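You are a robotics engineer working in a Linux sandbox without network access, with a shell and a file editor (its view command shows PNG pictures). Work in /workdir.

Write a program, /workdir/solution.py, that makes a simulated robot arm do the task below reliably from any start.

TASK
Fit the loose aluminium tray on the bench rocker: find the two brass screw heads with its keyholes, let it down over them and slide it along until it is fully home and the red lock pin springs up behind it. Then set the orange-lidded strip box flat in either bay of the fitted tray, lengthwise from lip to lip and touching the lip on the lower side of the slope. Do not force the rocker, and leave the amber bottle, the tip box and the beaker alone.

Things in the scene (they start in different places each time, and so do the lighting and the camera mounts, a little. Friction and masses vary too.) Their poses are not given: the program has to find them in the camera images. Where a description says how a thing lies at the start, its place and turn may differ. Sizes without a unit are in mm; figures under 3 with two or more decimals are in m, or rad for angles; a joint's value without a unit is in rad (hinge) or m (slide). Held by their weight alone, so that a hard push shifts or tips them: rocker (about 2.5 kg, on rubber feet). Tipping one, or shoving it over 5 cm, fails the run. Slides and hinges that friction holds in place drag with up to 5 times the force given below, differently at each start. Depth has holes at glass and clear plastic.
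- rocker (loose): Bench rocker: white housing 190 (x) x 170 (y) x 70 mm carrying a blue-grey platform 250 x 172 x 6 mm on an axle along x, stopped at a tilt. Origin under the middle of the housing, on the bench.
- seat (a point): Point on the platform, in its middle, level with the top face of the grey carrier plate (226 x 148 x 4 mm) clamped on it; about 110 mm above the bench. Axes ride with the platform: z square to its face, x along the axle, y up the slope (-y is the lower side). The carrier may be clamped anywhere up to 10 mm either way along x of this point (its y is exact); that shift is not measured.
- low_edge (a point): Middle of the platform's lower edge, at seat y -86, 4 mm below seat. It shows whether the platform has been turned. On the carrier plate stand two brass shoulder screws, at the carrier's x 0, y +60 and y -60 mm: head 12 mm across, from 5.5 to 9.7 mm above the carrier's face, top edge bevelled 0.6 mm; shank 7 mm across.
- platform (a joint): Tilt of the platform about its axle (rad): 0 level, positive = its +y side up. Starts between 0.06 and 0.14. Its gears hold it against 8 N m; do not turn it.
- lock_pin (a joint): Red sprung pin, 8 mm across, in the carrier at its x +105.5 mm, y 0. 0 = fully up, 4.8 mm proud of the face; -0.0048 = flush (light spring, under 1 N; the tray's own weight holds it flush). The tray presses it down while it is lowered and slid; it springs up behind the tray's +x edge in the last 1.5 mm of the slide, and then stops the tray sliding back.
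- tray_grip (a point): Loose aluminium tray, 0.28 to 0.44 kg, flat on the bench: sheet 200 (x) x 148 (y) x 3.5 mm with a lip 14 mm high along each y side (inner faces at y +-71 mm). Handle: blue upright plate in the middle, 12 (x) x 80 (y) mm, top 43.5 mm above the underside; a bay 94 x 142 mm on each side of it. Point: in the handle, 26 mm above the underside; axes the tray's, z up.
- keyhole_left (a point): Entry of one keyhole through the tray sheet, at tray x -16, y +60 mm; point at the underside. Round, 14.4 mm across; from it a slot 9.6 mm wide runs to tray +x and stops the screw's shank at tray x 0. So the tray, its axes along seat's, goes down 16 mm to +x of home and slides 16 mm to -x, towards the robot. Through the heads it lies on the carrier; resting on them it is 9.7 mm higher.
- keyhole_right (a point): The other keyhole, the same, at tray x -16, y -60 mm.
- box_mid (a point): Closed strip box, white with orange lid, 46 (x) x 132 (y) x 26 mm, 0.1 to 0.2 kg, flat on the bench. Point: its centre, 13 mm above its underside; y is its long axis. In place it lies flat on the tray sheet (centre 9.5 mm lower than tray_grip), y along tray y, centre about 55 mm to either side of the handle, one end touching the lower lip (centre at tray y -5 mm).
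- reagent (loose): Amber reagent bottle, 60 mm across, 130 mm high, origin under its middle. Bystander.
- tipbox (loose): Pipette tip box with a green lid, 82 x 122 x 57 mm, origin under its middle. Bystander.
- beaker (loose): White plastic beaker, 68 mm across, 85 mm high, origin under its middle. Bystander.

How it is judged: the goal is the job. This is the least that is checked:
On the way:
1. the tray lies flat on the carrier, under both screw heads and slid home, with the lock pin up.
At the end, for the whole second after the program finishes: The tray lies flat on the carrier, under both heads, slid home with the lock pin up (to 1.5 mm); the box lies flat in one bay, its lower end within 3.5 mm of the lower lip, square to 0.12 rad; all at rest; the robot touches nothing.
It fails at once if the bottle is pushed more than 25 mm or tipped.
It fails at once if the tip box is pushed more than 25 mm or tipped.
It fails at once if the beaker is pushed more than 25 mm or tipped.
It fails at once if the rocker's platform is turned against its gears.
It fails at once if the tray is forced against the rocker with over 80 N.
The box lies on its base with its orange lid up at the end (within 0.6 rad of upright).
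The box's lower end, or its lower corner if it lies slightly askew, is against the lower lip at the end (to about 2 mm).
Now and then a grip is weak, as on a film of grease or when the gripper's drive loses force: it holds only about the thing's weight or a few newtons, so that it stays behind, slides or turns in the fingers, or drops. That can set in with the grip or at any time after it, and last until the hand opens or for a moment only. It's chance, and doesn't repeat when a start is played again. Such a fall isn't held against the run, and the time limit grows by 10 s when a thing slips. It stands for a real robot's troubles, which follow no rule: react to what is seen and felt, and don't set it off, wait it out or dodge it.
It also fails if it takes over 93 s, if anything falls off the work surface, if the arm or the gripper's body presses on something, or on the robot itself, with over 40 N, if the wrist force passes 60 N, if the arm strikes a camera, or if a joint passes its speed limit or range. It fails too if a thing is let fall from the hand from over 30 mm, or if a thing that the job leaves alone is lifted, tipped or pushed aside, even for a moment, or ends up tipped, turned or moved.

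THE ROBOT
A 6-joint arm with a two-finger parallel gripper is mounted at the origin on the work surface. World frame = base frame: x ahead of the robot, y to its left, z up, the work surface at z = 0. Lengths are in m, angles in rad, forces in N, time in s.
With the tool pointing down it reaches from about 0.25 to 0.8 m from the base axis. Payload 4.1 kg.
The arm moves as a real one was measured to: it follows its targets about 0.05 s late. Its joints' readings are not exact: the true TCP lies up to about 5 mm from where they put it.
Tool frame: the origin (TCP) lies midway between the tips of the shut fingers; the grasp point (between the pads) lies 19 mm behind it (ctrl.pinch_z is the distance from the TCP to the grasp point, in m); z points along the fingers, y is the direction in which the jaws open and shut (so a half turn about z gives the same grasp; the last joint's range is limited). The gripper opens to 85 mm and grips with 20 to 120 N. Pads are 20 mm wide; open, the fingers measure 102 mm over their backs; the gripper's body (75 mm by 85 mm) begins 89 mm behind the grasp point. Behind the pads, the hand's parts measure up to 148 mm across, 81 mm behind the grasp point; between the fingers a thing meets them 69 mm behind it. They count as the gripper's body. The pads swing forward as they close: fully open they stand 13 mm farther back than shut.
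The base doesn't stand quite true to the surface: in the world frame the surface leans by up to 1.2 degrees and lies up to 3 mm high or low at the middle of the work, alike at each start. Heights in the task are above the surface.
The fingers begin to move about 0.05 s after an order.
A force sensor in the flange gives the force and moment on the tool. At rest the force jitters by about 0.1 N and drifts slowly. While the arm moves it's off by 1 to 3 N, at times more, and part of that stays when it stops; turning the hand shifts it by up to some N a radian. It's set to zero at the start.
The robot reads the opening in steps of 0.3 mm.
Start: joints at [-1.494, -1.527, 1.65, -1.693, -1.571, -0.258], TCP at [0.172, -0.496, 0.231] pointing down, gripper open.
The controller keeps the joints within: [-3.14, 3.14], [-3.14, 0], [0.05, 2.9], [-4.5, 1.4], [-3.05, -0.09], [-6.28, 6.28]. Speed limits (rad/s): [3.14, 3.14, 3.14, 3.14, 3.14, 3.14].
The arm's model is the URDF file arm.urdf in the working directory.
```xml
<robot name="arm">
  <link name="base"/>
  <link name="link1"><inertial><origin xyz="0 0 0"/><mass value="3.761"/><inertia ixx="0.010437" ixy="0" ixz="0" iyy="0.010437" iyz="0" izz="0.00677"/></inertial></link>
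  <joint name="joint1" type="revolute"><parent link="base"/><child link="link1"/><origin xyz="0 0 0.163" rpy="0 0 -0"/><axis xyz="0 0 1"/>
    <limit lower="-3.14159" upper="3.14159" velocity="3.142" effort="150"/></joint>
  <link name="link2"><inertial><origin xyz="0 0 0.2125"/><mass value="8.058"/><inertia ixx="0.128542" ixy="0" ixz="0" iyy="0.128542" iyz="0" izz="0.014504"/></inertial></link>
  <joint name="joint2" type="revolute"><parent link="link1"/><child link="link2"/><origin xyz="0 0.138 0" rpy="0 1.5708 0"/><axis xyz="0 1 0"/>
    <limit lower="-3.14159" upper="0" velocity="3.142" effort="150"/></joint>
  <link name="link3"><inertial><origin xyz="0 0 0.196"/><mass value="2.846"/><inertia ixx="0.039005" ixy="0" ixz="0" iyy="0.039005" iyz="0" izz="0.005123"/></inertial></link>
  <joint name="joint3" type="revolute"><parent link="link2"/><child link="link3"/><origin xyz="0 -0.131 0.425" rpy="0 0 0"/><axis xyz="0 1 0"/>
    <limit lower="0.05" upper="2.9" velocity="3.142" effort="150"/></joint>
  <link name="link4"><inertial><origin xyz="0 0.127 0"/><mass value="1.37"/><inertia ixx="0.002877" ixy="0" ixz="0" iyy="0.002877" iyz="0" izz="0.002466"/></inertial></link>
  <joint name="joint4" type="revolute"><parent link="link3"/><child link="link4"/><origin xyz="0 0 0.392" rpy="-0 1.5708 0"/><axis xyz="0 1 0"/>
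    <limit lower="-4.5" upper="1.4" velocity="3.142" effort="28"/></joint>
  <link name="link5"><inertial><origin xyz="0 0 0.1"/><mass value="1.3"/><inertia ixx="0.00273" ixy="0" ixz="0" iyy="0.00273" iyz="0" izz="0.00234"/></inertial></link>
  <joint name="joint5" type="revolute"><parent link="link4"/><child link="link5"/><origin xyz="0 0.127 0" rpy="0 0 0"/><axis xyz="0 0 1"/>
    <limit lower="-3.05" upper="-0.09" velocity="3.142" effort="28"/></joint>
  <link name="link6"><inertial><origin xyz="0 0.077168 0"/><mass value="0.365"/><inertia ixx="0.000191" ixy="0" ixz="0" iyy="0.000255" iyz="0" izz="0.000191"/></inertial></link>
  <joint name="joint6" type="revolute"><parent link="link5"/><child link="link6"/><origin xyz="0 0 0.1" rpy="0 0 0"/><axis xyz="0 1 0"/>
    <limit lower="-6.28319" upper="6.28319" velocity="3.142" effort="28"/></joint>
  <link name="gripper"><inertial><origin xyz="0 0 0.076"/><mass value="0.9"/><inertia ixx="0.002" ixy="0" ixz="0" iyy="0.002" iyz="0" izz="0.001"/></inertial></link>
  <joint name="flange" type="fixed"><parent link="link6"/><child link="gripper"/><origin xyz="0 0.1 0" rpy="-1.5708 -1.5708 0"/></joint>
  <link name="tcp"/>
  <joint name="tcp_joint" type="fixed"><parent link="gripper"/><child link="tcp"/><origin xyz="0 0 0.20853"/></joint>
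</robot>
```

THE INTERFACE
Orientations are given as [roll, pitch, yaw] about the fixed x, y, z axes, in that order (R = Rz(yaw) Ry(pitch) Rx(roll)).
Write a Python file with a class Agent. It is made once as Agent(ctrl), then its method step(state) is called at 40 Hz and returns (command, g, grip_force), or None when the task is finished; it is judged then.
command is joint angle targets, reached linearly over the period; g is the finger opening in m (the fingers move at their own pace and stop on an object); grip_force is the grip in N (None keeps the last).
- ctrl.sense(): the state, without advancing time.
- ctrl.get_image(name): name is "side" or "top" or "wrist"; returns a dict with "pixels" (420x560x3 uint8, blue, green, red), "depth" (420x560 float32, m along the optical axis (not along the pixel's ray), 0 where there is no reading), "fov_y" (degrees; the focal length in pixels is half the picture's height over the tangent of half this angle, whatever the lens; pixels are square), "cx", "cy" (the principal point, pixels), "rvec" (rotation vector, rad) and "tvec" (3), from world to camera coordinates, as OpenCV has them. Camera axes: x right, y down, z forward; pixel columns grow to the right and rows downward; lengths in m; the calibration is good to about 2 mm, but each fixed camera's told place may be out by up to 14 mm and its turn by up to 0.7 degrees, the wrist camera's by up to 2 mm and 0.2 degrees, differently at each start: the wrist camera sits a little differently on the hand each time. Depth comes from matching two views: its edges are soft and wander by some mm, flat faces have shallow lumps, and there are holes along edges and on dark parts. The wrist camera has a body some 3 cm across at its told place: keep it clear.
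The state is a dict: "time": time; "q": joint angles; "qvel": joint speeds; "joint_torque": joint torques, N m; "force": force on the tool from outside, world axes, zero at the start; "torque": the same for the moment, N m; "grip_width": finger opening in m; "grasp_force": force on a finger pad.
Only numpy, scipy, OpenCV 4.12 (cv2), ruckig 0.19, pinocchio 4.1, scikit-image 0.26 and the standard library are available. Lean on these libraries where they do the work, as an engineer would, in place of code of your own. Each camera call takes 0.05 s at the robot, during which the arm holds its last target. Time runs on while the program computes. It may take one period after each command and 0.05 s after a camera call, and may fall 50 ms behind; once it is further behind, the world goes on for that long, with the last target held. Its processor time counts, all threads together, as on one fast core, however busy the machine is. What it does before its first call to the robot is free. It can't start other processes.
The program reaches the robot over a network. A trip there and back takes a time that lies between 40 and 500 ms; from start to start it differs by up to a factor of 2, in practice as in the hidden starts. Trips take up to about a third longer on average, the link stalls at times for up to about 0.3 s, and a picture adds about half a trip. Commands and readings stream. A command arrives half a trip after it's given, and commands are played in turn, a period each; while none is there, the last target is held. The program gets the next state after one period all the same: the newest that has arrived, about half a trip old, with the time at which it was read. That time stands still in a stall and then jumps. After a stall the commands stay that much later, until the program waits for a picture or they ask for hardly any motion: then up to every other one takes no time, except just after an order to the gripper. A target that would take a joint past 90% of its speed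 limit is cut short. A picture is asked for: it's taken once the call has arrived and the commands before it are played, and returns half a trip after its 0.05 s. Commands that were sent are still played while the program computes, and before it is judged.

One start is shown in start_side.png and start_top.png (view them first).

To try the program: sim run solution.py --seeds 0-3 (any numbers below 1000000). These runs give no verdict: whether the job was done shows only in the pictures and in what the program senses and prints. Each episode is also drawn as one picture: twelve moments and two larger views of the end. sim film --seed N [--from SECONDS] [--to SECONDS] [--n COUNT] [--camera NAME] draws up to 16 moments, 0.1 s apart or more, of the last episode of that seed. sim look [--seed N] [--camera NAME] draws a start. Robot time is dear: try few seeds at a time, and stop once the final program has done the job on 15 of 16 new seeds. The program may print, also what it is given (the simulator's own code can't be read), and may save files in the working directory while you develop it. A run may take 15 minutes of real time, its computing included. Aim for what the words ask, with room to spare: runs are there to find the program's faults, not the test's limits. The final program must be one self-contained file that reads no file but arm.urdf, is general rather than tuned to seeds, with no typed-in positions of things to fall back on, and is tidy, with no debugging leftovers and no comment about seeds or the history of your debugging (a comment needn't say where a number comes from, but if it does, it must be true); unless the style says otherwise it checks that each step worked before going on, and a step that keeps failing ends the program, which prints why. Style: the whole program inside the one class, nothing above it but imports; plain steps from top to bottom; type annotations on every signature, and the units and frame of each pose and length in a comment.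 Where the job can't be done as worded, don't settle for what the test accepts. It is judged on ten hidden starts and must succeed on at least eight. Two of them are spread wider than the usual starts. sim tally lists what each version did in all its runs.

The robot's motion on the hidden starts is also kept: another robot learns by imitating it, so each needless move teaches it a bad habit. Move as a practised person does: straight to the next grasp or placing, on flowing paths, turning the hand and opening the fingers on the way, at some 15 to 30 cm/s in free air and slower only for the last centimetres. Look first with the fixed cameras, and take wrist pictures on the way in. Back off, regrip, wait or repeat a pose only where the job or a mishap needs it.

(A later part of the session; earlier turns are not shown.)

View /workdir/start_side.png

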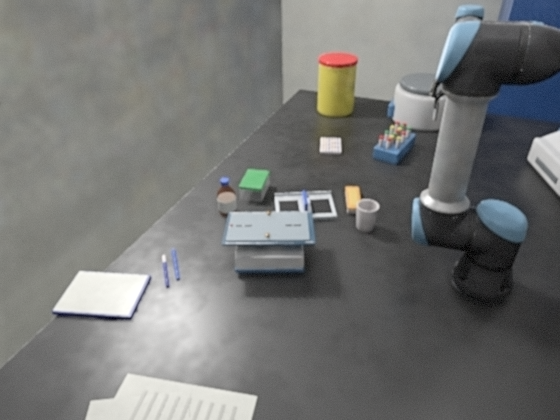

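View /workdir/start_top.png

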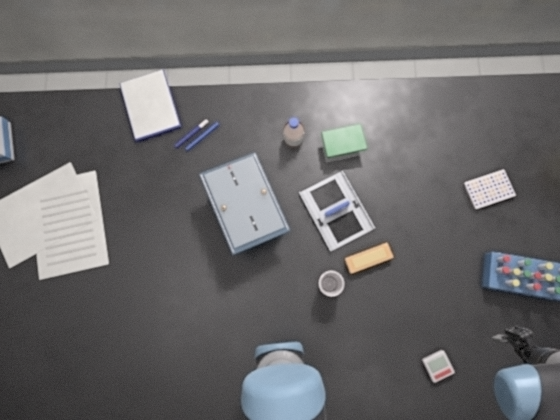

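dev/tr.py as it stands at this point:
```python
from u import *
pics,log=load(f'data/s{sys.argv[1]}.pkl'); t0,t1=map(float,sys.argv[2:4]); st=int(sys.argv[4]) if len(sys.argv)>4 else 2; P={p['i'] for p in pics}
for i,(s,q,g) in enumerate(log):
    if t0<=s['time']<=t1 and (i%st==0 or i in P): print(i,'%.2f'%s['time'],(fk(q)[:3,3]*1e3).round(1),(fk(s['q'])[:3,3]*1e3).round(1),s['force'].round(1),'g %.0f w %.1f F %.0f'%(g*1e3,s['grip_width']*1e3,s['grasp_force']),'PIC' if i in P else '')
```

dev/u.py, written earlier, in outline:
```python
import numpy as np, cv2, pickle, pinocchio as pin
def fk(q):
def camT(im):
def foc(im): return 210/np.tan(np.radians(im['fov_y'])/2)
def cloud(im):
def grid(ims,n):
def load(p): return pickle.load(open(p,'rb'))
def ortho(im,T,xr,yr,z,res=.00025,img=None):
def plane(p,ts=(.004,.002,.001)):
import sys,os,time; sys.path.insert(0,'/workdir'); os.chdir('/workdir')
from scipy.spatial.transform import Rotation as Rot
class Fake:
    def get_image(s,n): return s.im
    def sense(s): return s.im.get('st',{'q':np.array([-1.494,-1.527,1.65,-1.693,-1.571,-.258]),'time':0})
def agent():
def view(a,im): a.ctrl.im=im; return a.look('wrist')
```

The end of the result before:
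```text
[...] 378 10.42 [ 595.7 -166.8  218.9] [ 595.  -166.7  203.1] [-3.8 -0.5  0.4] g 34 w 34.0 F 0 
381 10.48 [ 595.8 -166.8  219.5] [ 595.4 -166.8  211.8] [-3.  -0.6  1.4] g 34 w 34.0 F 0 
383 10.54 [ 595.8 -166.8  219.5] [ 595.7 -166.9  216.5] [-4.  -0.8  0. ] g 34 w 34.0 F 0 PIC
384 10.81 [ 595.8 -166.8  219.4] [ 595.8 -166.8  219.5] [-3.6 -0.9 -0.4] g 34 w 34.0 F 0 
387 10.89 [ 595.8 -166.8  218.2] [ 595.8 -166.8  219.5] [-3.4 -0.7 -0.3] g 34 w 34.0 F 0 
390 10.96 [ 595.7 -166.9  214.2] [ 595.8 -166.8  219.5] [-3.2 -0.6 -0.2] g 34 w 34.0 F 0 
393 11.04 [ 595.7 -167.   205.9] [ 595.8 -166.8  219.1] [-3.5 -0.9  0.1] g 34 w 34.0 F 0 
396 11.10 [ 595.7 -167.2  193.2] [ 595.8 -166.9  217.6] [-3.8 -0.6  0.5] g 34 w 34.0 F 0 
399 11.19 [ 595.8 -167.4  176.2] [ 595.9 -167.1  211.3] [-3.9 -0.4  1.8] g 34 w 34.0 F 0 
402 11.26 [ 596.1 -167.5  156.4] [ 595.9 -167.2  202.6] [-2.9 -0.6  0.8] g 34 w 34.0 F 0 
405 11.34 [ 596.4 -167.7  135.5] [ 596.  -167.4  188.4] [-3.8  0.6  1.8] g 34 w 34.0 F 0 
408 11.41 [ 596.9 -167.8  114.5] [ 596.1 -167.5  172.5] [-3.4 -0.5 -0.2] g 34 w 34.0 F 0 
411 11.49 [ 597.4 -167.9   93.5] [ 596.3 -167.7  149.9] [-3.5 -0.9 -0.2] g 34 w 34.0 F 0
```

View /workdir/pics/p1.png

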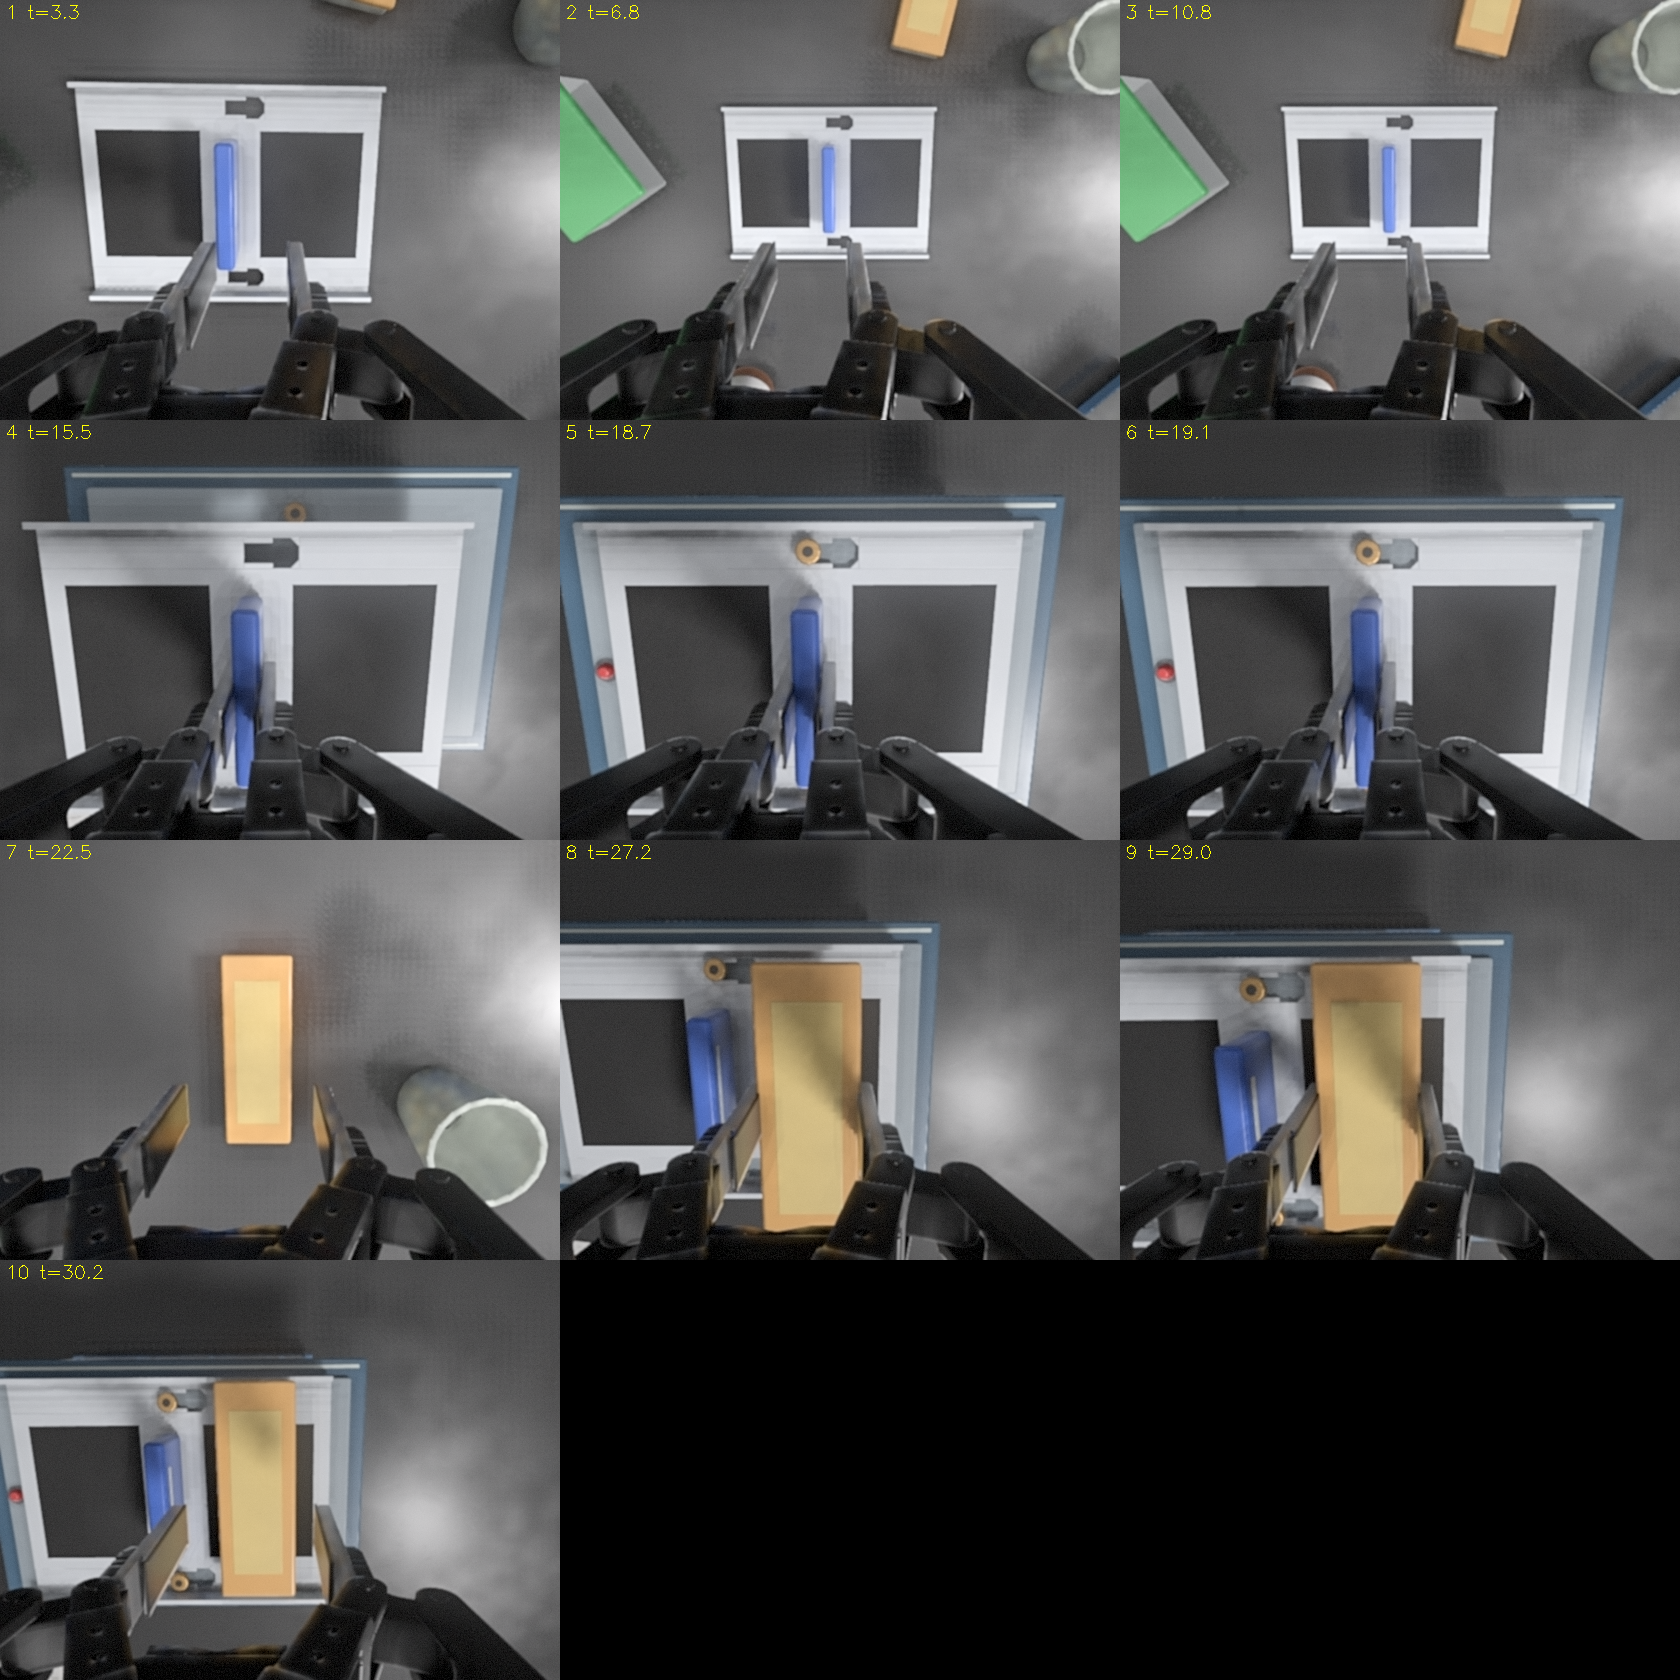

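```bash
cd /workdir/dev; python tr.py 1 27.1 30 3 | cut -c1-110; python tr.py 0 6.8 10.5 4; cat > t5.py <<'E'
from u import *
a=agent(); O=[]
for sd in (0,1,2):
    pics,log=load(f'data/s{sd}.pkl')
    for im in pics[-2:]:
        v=view(a,im); g=v.tcp@inv(a.shift(0,0,.005 if im is pics[-2] else .065)@a.TOOL_DOWN); p,s=a.fit(v,a.box,g,.007); px=np.linalg.norm(p[:3,3]-v.eye)/v.focal
        sp,ac,vis,fo=a.match_edges(v,a.box,p,2.5*px,px,None); r=np.sum(ac*(v.eye-sp),1); o=cv2.resize(im['pixels'],None,fx=2,fy=2,interpolation=cv2.INTER_CUBIC)
        uv=a.apply(v.projection,sp); uv=uv[:,:2]/uv[:,2:]*2+.5
        for u_,vi,f,rr in zip(uv,vis,fo,r): cv2.circle(o,tuple(u_.astype(int)),2,(0,255,0) if f and abs(rr)<1.5*px else (255,0,255) if f else (0,0,255) if vi else (255,0,0),-1)
        O.append(o[180:840,360:660]); print(sd,s)
cv2.imwrite('pics/m.png',np.hstack(O))
E
python t5.py
```

View /workdir/pics/m.png

```text
987 27.27 [399.6 249.5 153.4] [399.5 249.6 153.5] [ 0.6 -0.2 -2.2] g 0 w 42.9 F 51 
990 27.35 [399.4 248.9 151.5] [399.5 249.6 153.5] [ 0.3 -0.4 -1.8] g 0 w 42.9 F 51 
993 27.43 [399.3 248.4 146.7] [399.5 249.5 153.5] [ 0.5 -0.2 -2. ] g 0 w 42.9 F 51 
996 27.50 [399.1 248.5 139.8] [399.5 249.2 152.8] [ 0.1 -0.3 -1.5] g 0 w 42.9 F 51 
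999 27.57 [399.1 249.  132.7] [399.4 248.7 150. ] [ 0.3  0.1 -0.8] g 0 w 42.9 F 51 
1002 27.65 [399.  249.5 127.1] [399.3 248.5 144.6] [ 0.4 -0.4 -1.5] g 0 w 42.9 F 51 
1005 27.72 [399.  249.7 124.1] [399.1 248.6 138.3] [ 0.   0.4 -1.7] g 0 w 42.9 F 51 
1008 27.79 [399.  249.8 122.9] [398.9 249.1 131.3] [-0.1  0.1 -1.5] g 0 w 42.9 F 51 
1011 27.88 [399.  249.9 122. ] [398.8 249.5 125.7] [ 0.2  0.2 -3. ] g 0 w 42.9 F 51 
1014 27.95 [399.  250.  121.1] [398.8 249.7 123.4] [ 0.1  0.1 -2.5] g 0 w 42.9 F 51 
1017 28.02 [399.  250.  120.2] [398.9 249.8 122.4] [ 0.4  0.2 -1.8] g 0 w 42.9 F 51 
1020 28.10 [399.  250.1 119.9] [398.9 249.9 121.6] [ 0.8  0.1 -1.5] g 0 w 42.9 F 51 
1023 28.17 [399.  250.  119.9] [398.9 249.9 120.8] [ 0.6  0.1 -1.8] g 0 w 42.9 F 51 
1026 28.25 [399.2 249.5 119.8] [398.9 250.  119.9] [-0.6 -1.2  3.3] g 0 w 42.9 F 51 
1029 28.32 [399.7 248.2 119.7] [398.9 250.  119.9] [-1.2 -1.4  3.3] g 0 w 42.9 F 51 
1032 28.35 [400.1 247.  119.6] [398.9 250.  119.9] [-1.2 -1.2  3. ] g 0 w 42.9 F 51 
1035 28.48 [400.6 245.7 119.5] [399.2 249.4 119.9] [0.  1.1 2. ] g 0 w 42.9 F 51 
1038 28.54 [400.9 244.7 119.4] [399.5 248.9 119.9] [-0.3  1.2  1.5] g 0 w 42.9 F 51 
1041 28.62 [401.2 244.  119.4] [400.  247.5 119.8] [-0.3  1.4  1.2] g 0 w 42.9 F 51 
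1044 28.70 [401.2 244.  119.4] [400.5 246.2 119.7] [-0.3  1.4  0.9] g 60 w 42.9 F 51 PIC
1047 29.04 [401.2 244.  119.4] [401.2 244.4 119.5] [0.4 4.4 0.4] g 60 w 42.9 F 51 
1050 29.11 [401.2 244.  119.4] [401.2 244.4 119.5] [0.4 4.5 0.4] g 60 w 42.9 F 51 
1053 29.19 [401.2 244.  119.4] [401.1 244.2 119.4] [ 0.4  0.  -0.5] g 60 w 48.9 F 0 
1056 29.27 [401.2 243.9 120. ] [401.2 244.  119.4] [ 0.2  0.  -0.3] g 60 w 59.3 F 0 
1059 29.33 [401.2 243.7 122.9] [401.2 244.  119.4] [ 0.3  0.1 -0.6] g 60 w 59.9 F 0 
1062 29.41 [401.2 243.2 129.5] [401.2 244.  119.4] [ 0.1  0.4 -0.7] g 60 w 59.9 F 0 
1065 29.48 [401.2 242.4 139.3] [401.1 243.9 120.4] [ 0.2  0.5 -0.8] g 60 w 59.9 F 0 
1068 29.56 [401.2 241.6 150.6] [401.  243.6 123.9] [ 1.1  0.4 -1.3] g 60 w 59.9 F 0 
1071 29.63 [401.2 240.7 161.7] [401.  243.  131.2] [ 1.  -0.4 -1.1] g 60 w 59.9 F 0 
1074 29.72 [401.2 240.  170.9] [401.1 242.1 142.7] [ 0.2 -0.1 -0.5] g 60 w 59.9 F 0 
1077 29.79 [401.2 239.6 176.6] [401.2 241.3 154.2] [-0.   0.2 -0.5] g 60 w 59.9 F 0 
1080 29.87 [401.2 239.4 178.8] [401.3 240.5 164.9] [0.8 0.4 1. ] g 60 w 59.9 F 0 
1083 29.94 [401.2 239.4 179.2] [401.4 239.9 173.2] [0.2 0.3 0.6] g 60 w 59.9 F 0 
1085 29.98 [401.2 239.4 179.2] [401.4 239.7 175.7] [0.1 0.3 0.4] g 60 w 59.9 F 0 PIC
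248 7.07 [608.6 162.9 160.2] [608.7 163.4 160. ] [ 4.  -2.4 -3. ] g 0 w 9.5 F 50 
252 7.17 [606.3 159.2 158.8] [608.7 163.3 160. ] [ 4.2 -2.1 -2.8] g 0 w 9.5 F 50 
256 7.27 [602.  152.  154.6] [607.8 162.1 159.5] [ 4.5 -1.3 -3. ] g 0 w 9.5 F 50 
260 7.38 [598.5 146.3 146.7] [604.8 157.1 157.5] [ 5.3 -1.9 -2.4] g 0 w 9.5 F 50 
264 7.47 [598.1 145.5 139.2] [600.8 150.4 152.7] [ 4.4 -2.7 -2.5] g 0 w 9.5 F 50 
268 7.57 [598.3 145.8 136.3] [598.1 145.7 144.3] [ 4.2 -3.1 -3.3] g 0 w 9.5 F 50 
272 7.67 [598.4 146.  135.1] [597.8 145.5 137.4] [ 4.2 -2.3 -3.7] g 0 w 9.5 F 50 
276 7.77 [598.5 146.1 133.9] [598.  145.8 135.6] [ 4.8 -2.3 -3.2] g 0 w 9.5 F 50 
280 7.87 [598.5 146.2 132.7] [598.1 146.  134.5] [ 4.8 -2.5 -2.7] g 0 w 9.5 F 50 
284 7.97 [598.6 146.4 131.6] [598.2 146.1 133.3] [ 4.5 -2.7 -2.9] g 0 w 9.5 F 50 
288 8.07 [598.7 146.5 130.4] [598.3 146.3 132.1] [ 4.9 -2.1 -2.9] g 0 w 9.5 F 50 
292 8.18 [598.8 146.7 129.2] [598.4 146.4 130.9] [ 4.5 -2.3 -2.8] g 0 w 9.5 F 50 
296 8.28 [598.9 146.8 128. ] [598.5 146.5 129.7] [ 4.5 -2.6 -2.7] g 0 w 9.5 F 50 
300 8.37 [599.  146.9 126.8] [598.6 146.6 128.6] [ 4.  -3.2 -2.3] g 0 w 9.5 F 50 
304 8.47 [599.1 147.1 125.6] [598.7 146.8 127.4] [ 3.8 -2.8 -2. ] g 0 w 9.5 F 50 
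308 8.57 [599.2 147.2 124.6] [598.8 146.9 126.2] [ 4.1 -2.5 -2.1] g 0 w 9.5 F 50 
312 8.67 [599.2 147.2 124.5] [598.9 147.1 125.1] [ 3.5 -2.9 -2.2] g 0 w 9.5 F 50 
316 8.77 [598.2 147.6 124.4] [599.  147.  124.4] [ 0.4 -4.6  3.8] g 0 w 9.5 F 51 
320 8.87 [596.5 148.3 124.4] [598.9 147.1 124.4] [ 2.3 -4.6  1.6] g 0 w 9.5 F 51 
324 8.97 [594.9 149.  124.4] [598.1 147.5 124.4] [ 5.8 -4.5  0.2] g 0 w 9.5 F 50 
328 9.07 [593.2 149.7 124.3] [596.4 148.2 124.4] [ 5.6 -4.5 -0.2] g 0 w 9.5 F 50 
332 9.16 [591.6 150.4 124.3] [594.9 148.9 124.4] [ 6.3 -3.8 -0.1] g 0 w 9.5 F 50 
336 9.27 [589.9 151.1 124.2] [593.1 149.6 124.3] [ 6.4 -3.9  0.5] g 0 w 9.5 F 50 
340 9.37 [588.3 151.8 124.2] [591.5 150.4 124.3] [ 6.8 -3.8 -0.1] g 0 w 9.5 F 50 
344 9.45 [586.6 152.5 124.2] [590.1 150.9 124.3] [ 6.2 -4.  -0.1] g 0 w 9.5 F 50 
348 9.57 [585.1 153.2 124.1] [588.2 151.7 124.2] [ 5.7 -4.  -0.1] g 0 w 9.5 F 50 
352 9.68 [583.5 153.9 124.1] [587.1 152.2 124.2] [ 5.4 -4.5  0.6] g 0 w 9.5 F 50 
356 9.77 [582.3 154.4 124. ] [585.7 152.8 124.2] [ 6.5 -4.4  0. ] g 0 w 9.5 F 50 
360 9.87 [582.1 154.4 124. ] [584.1 153.5 124.1] [ 6.6 -4.2 -0. ] g 60 w 9.5 F 50 PIC
364 10.24 [582.1 154.4 124. ] [583.1 153.9 124.3] [15.7 -6.2 -2.7] g 60 w 9.5 F 50 
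368 10.34 [582.1 154.4 124. ] [582.6 154.1 124.1] [ 4.6 -2.7  1. ] g 60 w 15.5 F 0 
372 10.44 [582.  154.3 125.3] [582.2 154.4 124. ] [ 4.3 -2.6  1.1] g 60 w 30.4 F 0 
0 0.9137931034482759
0 1.0
1 0.9122807017543859
1 0.5
2 0.8070175438596491
2 1.0
```

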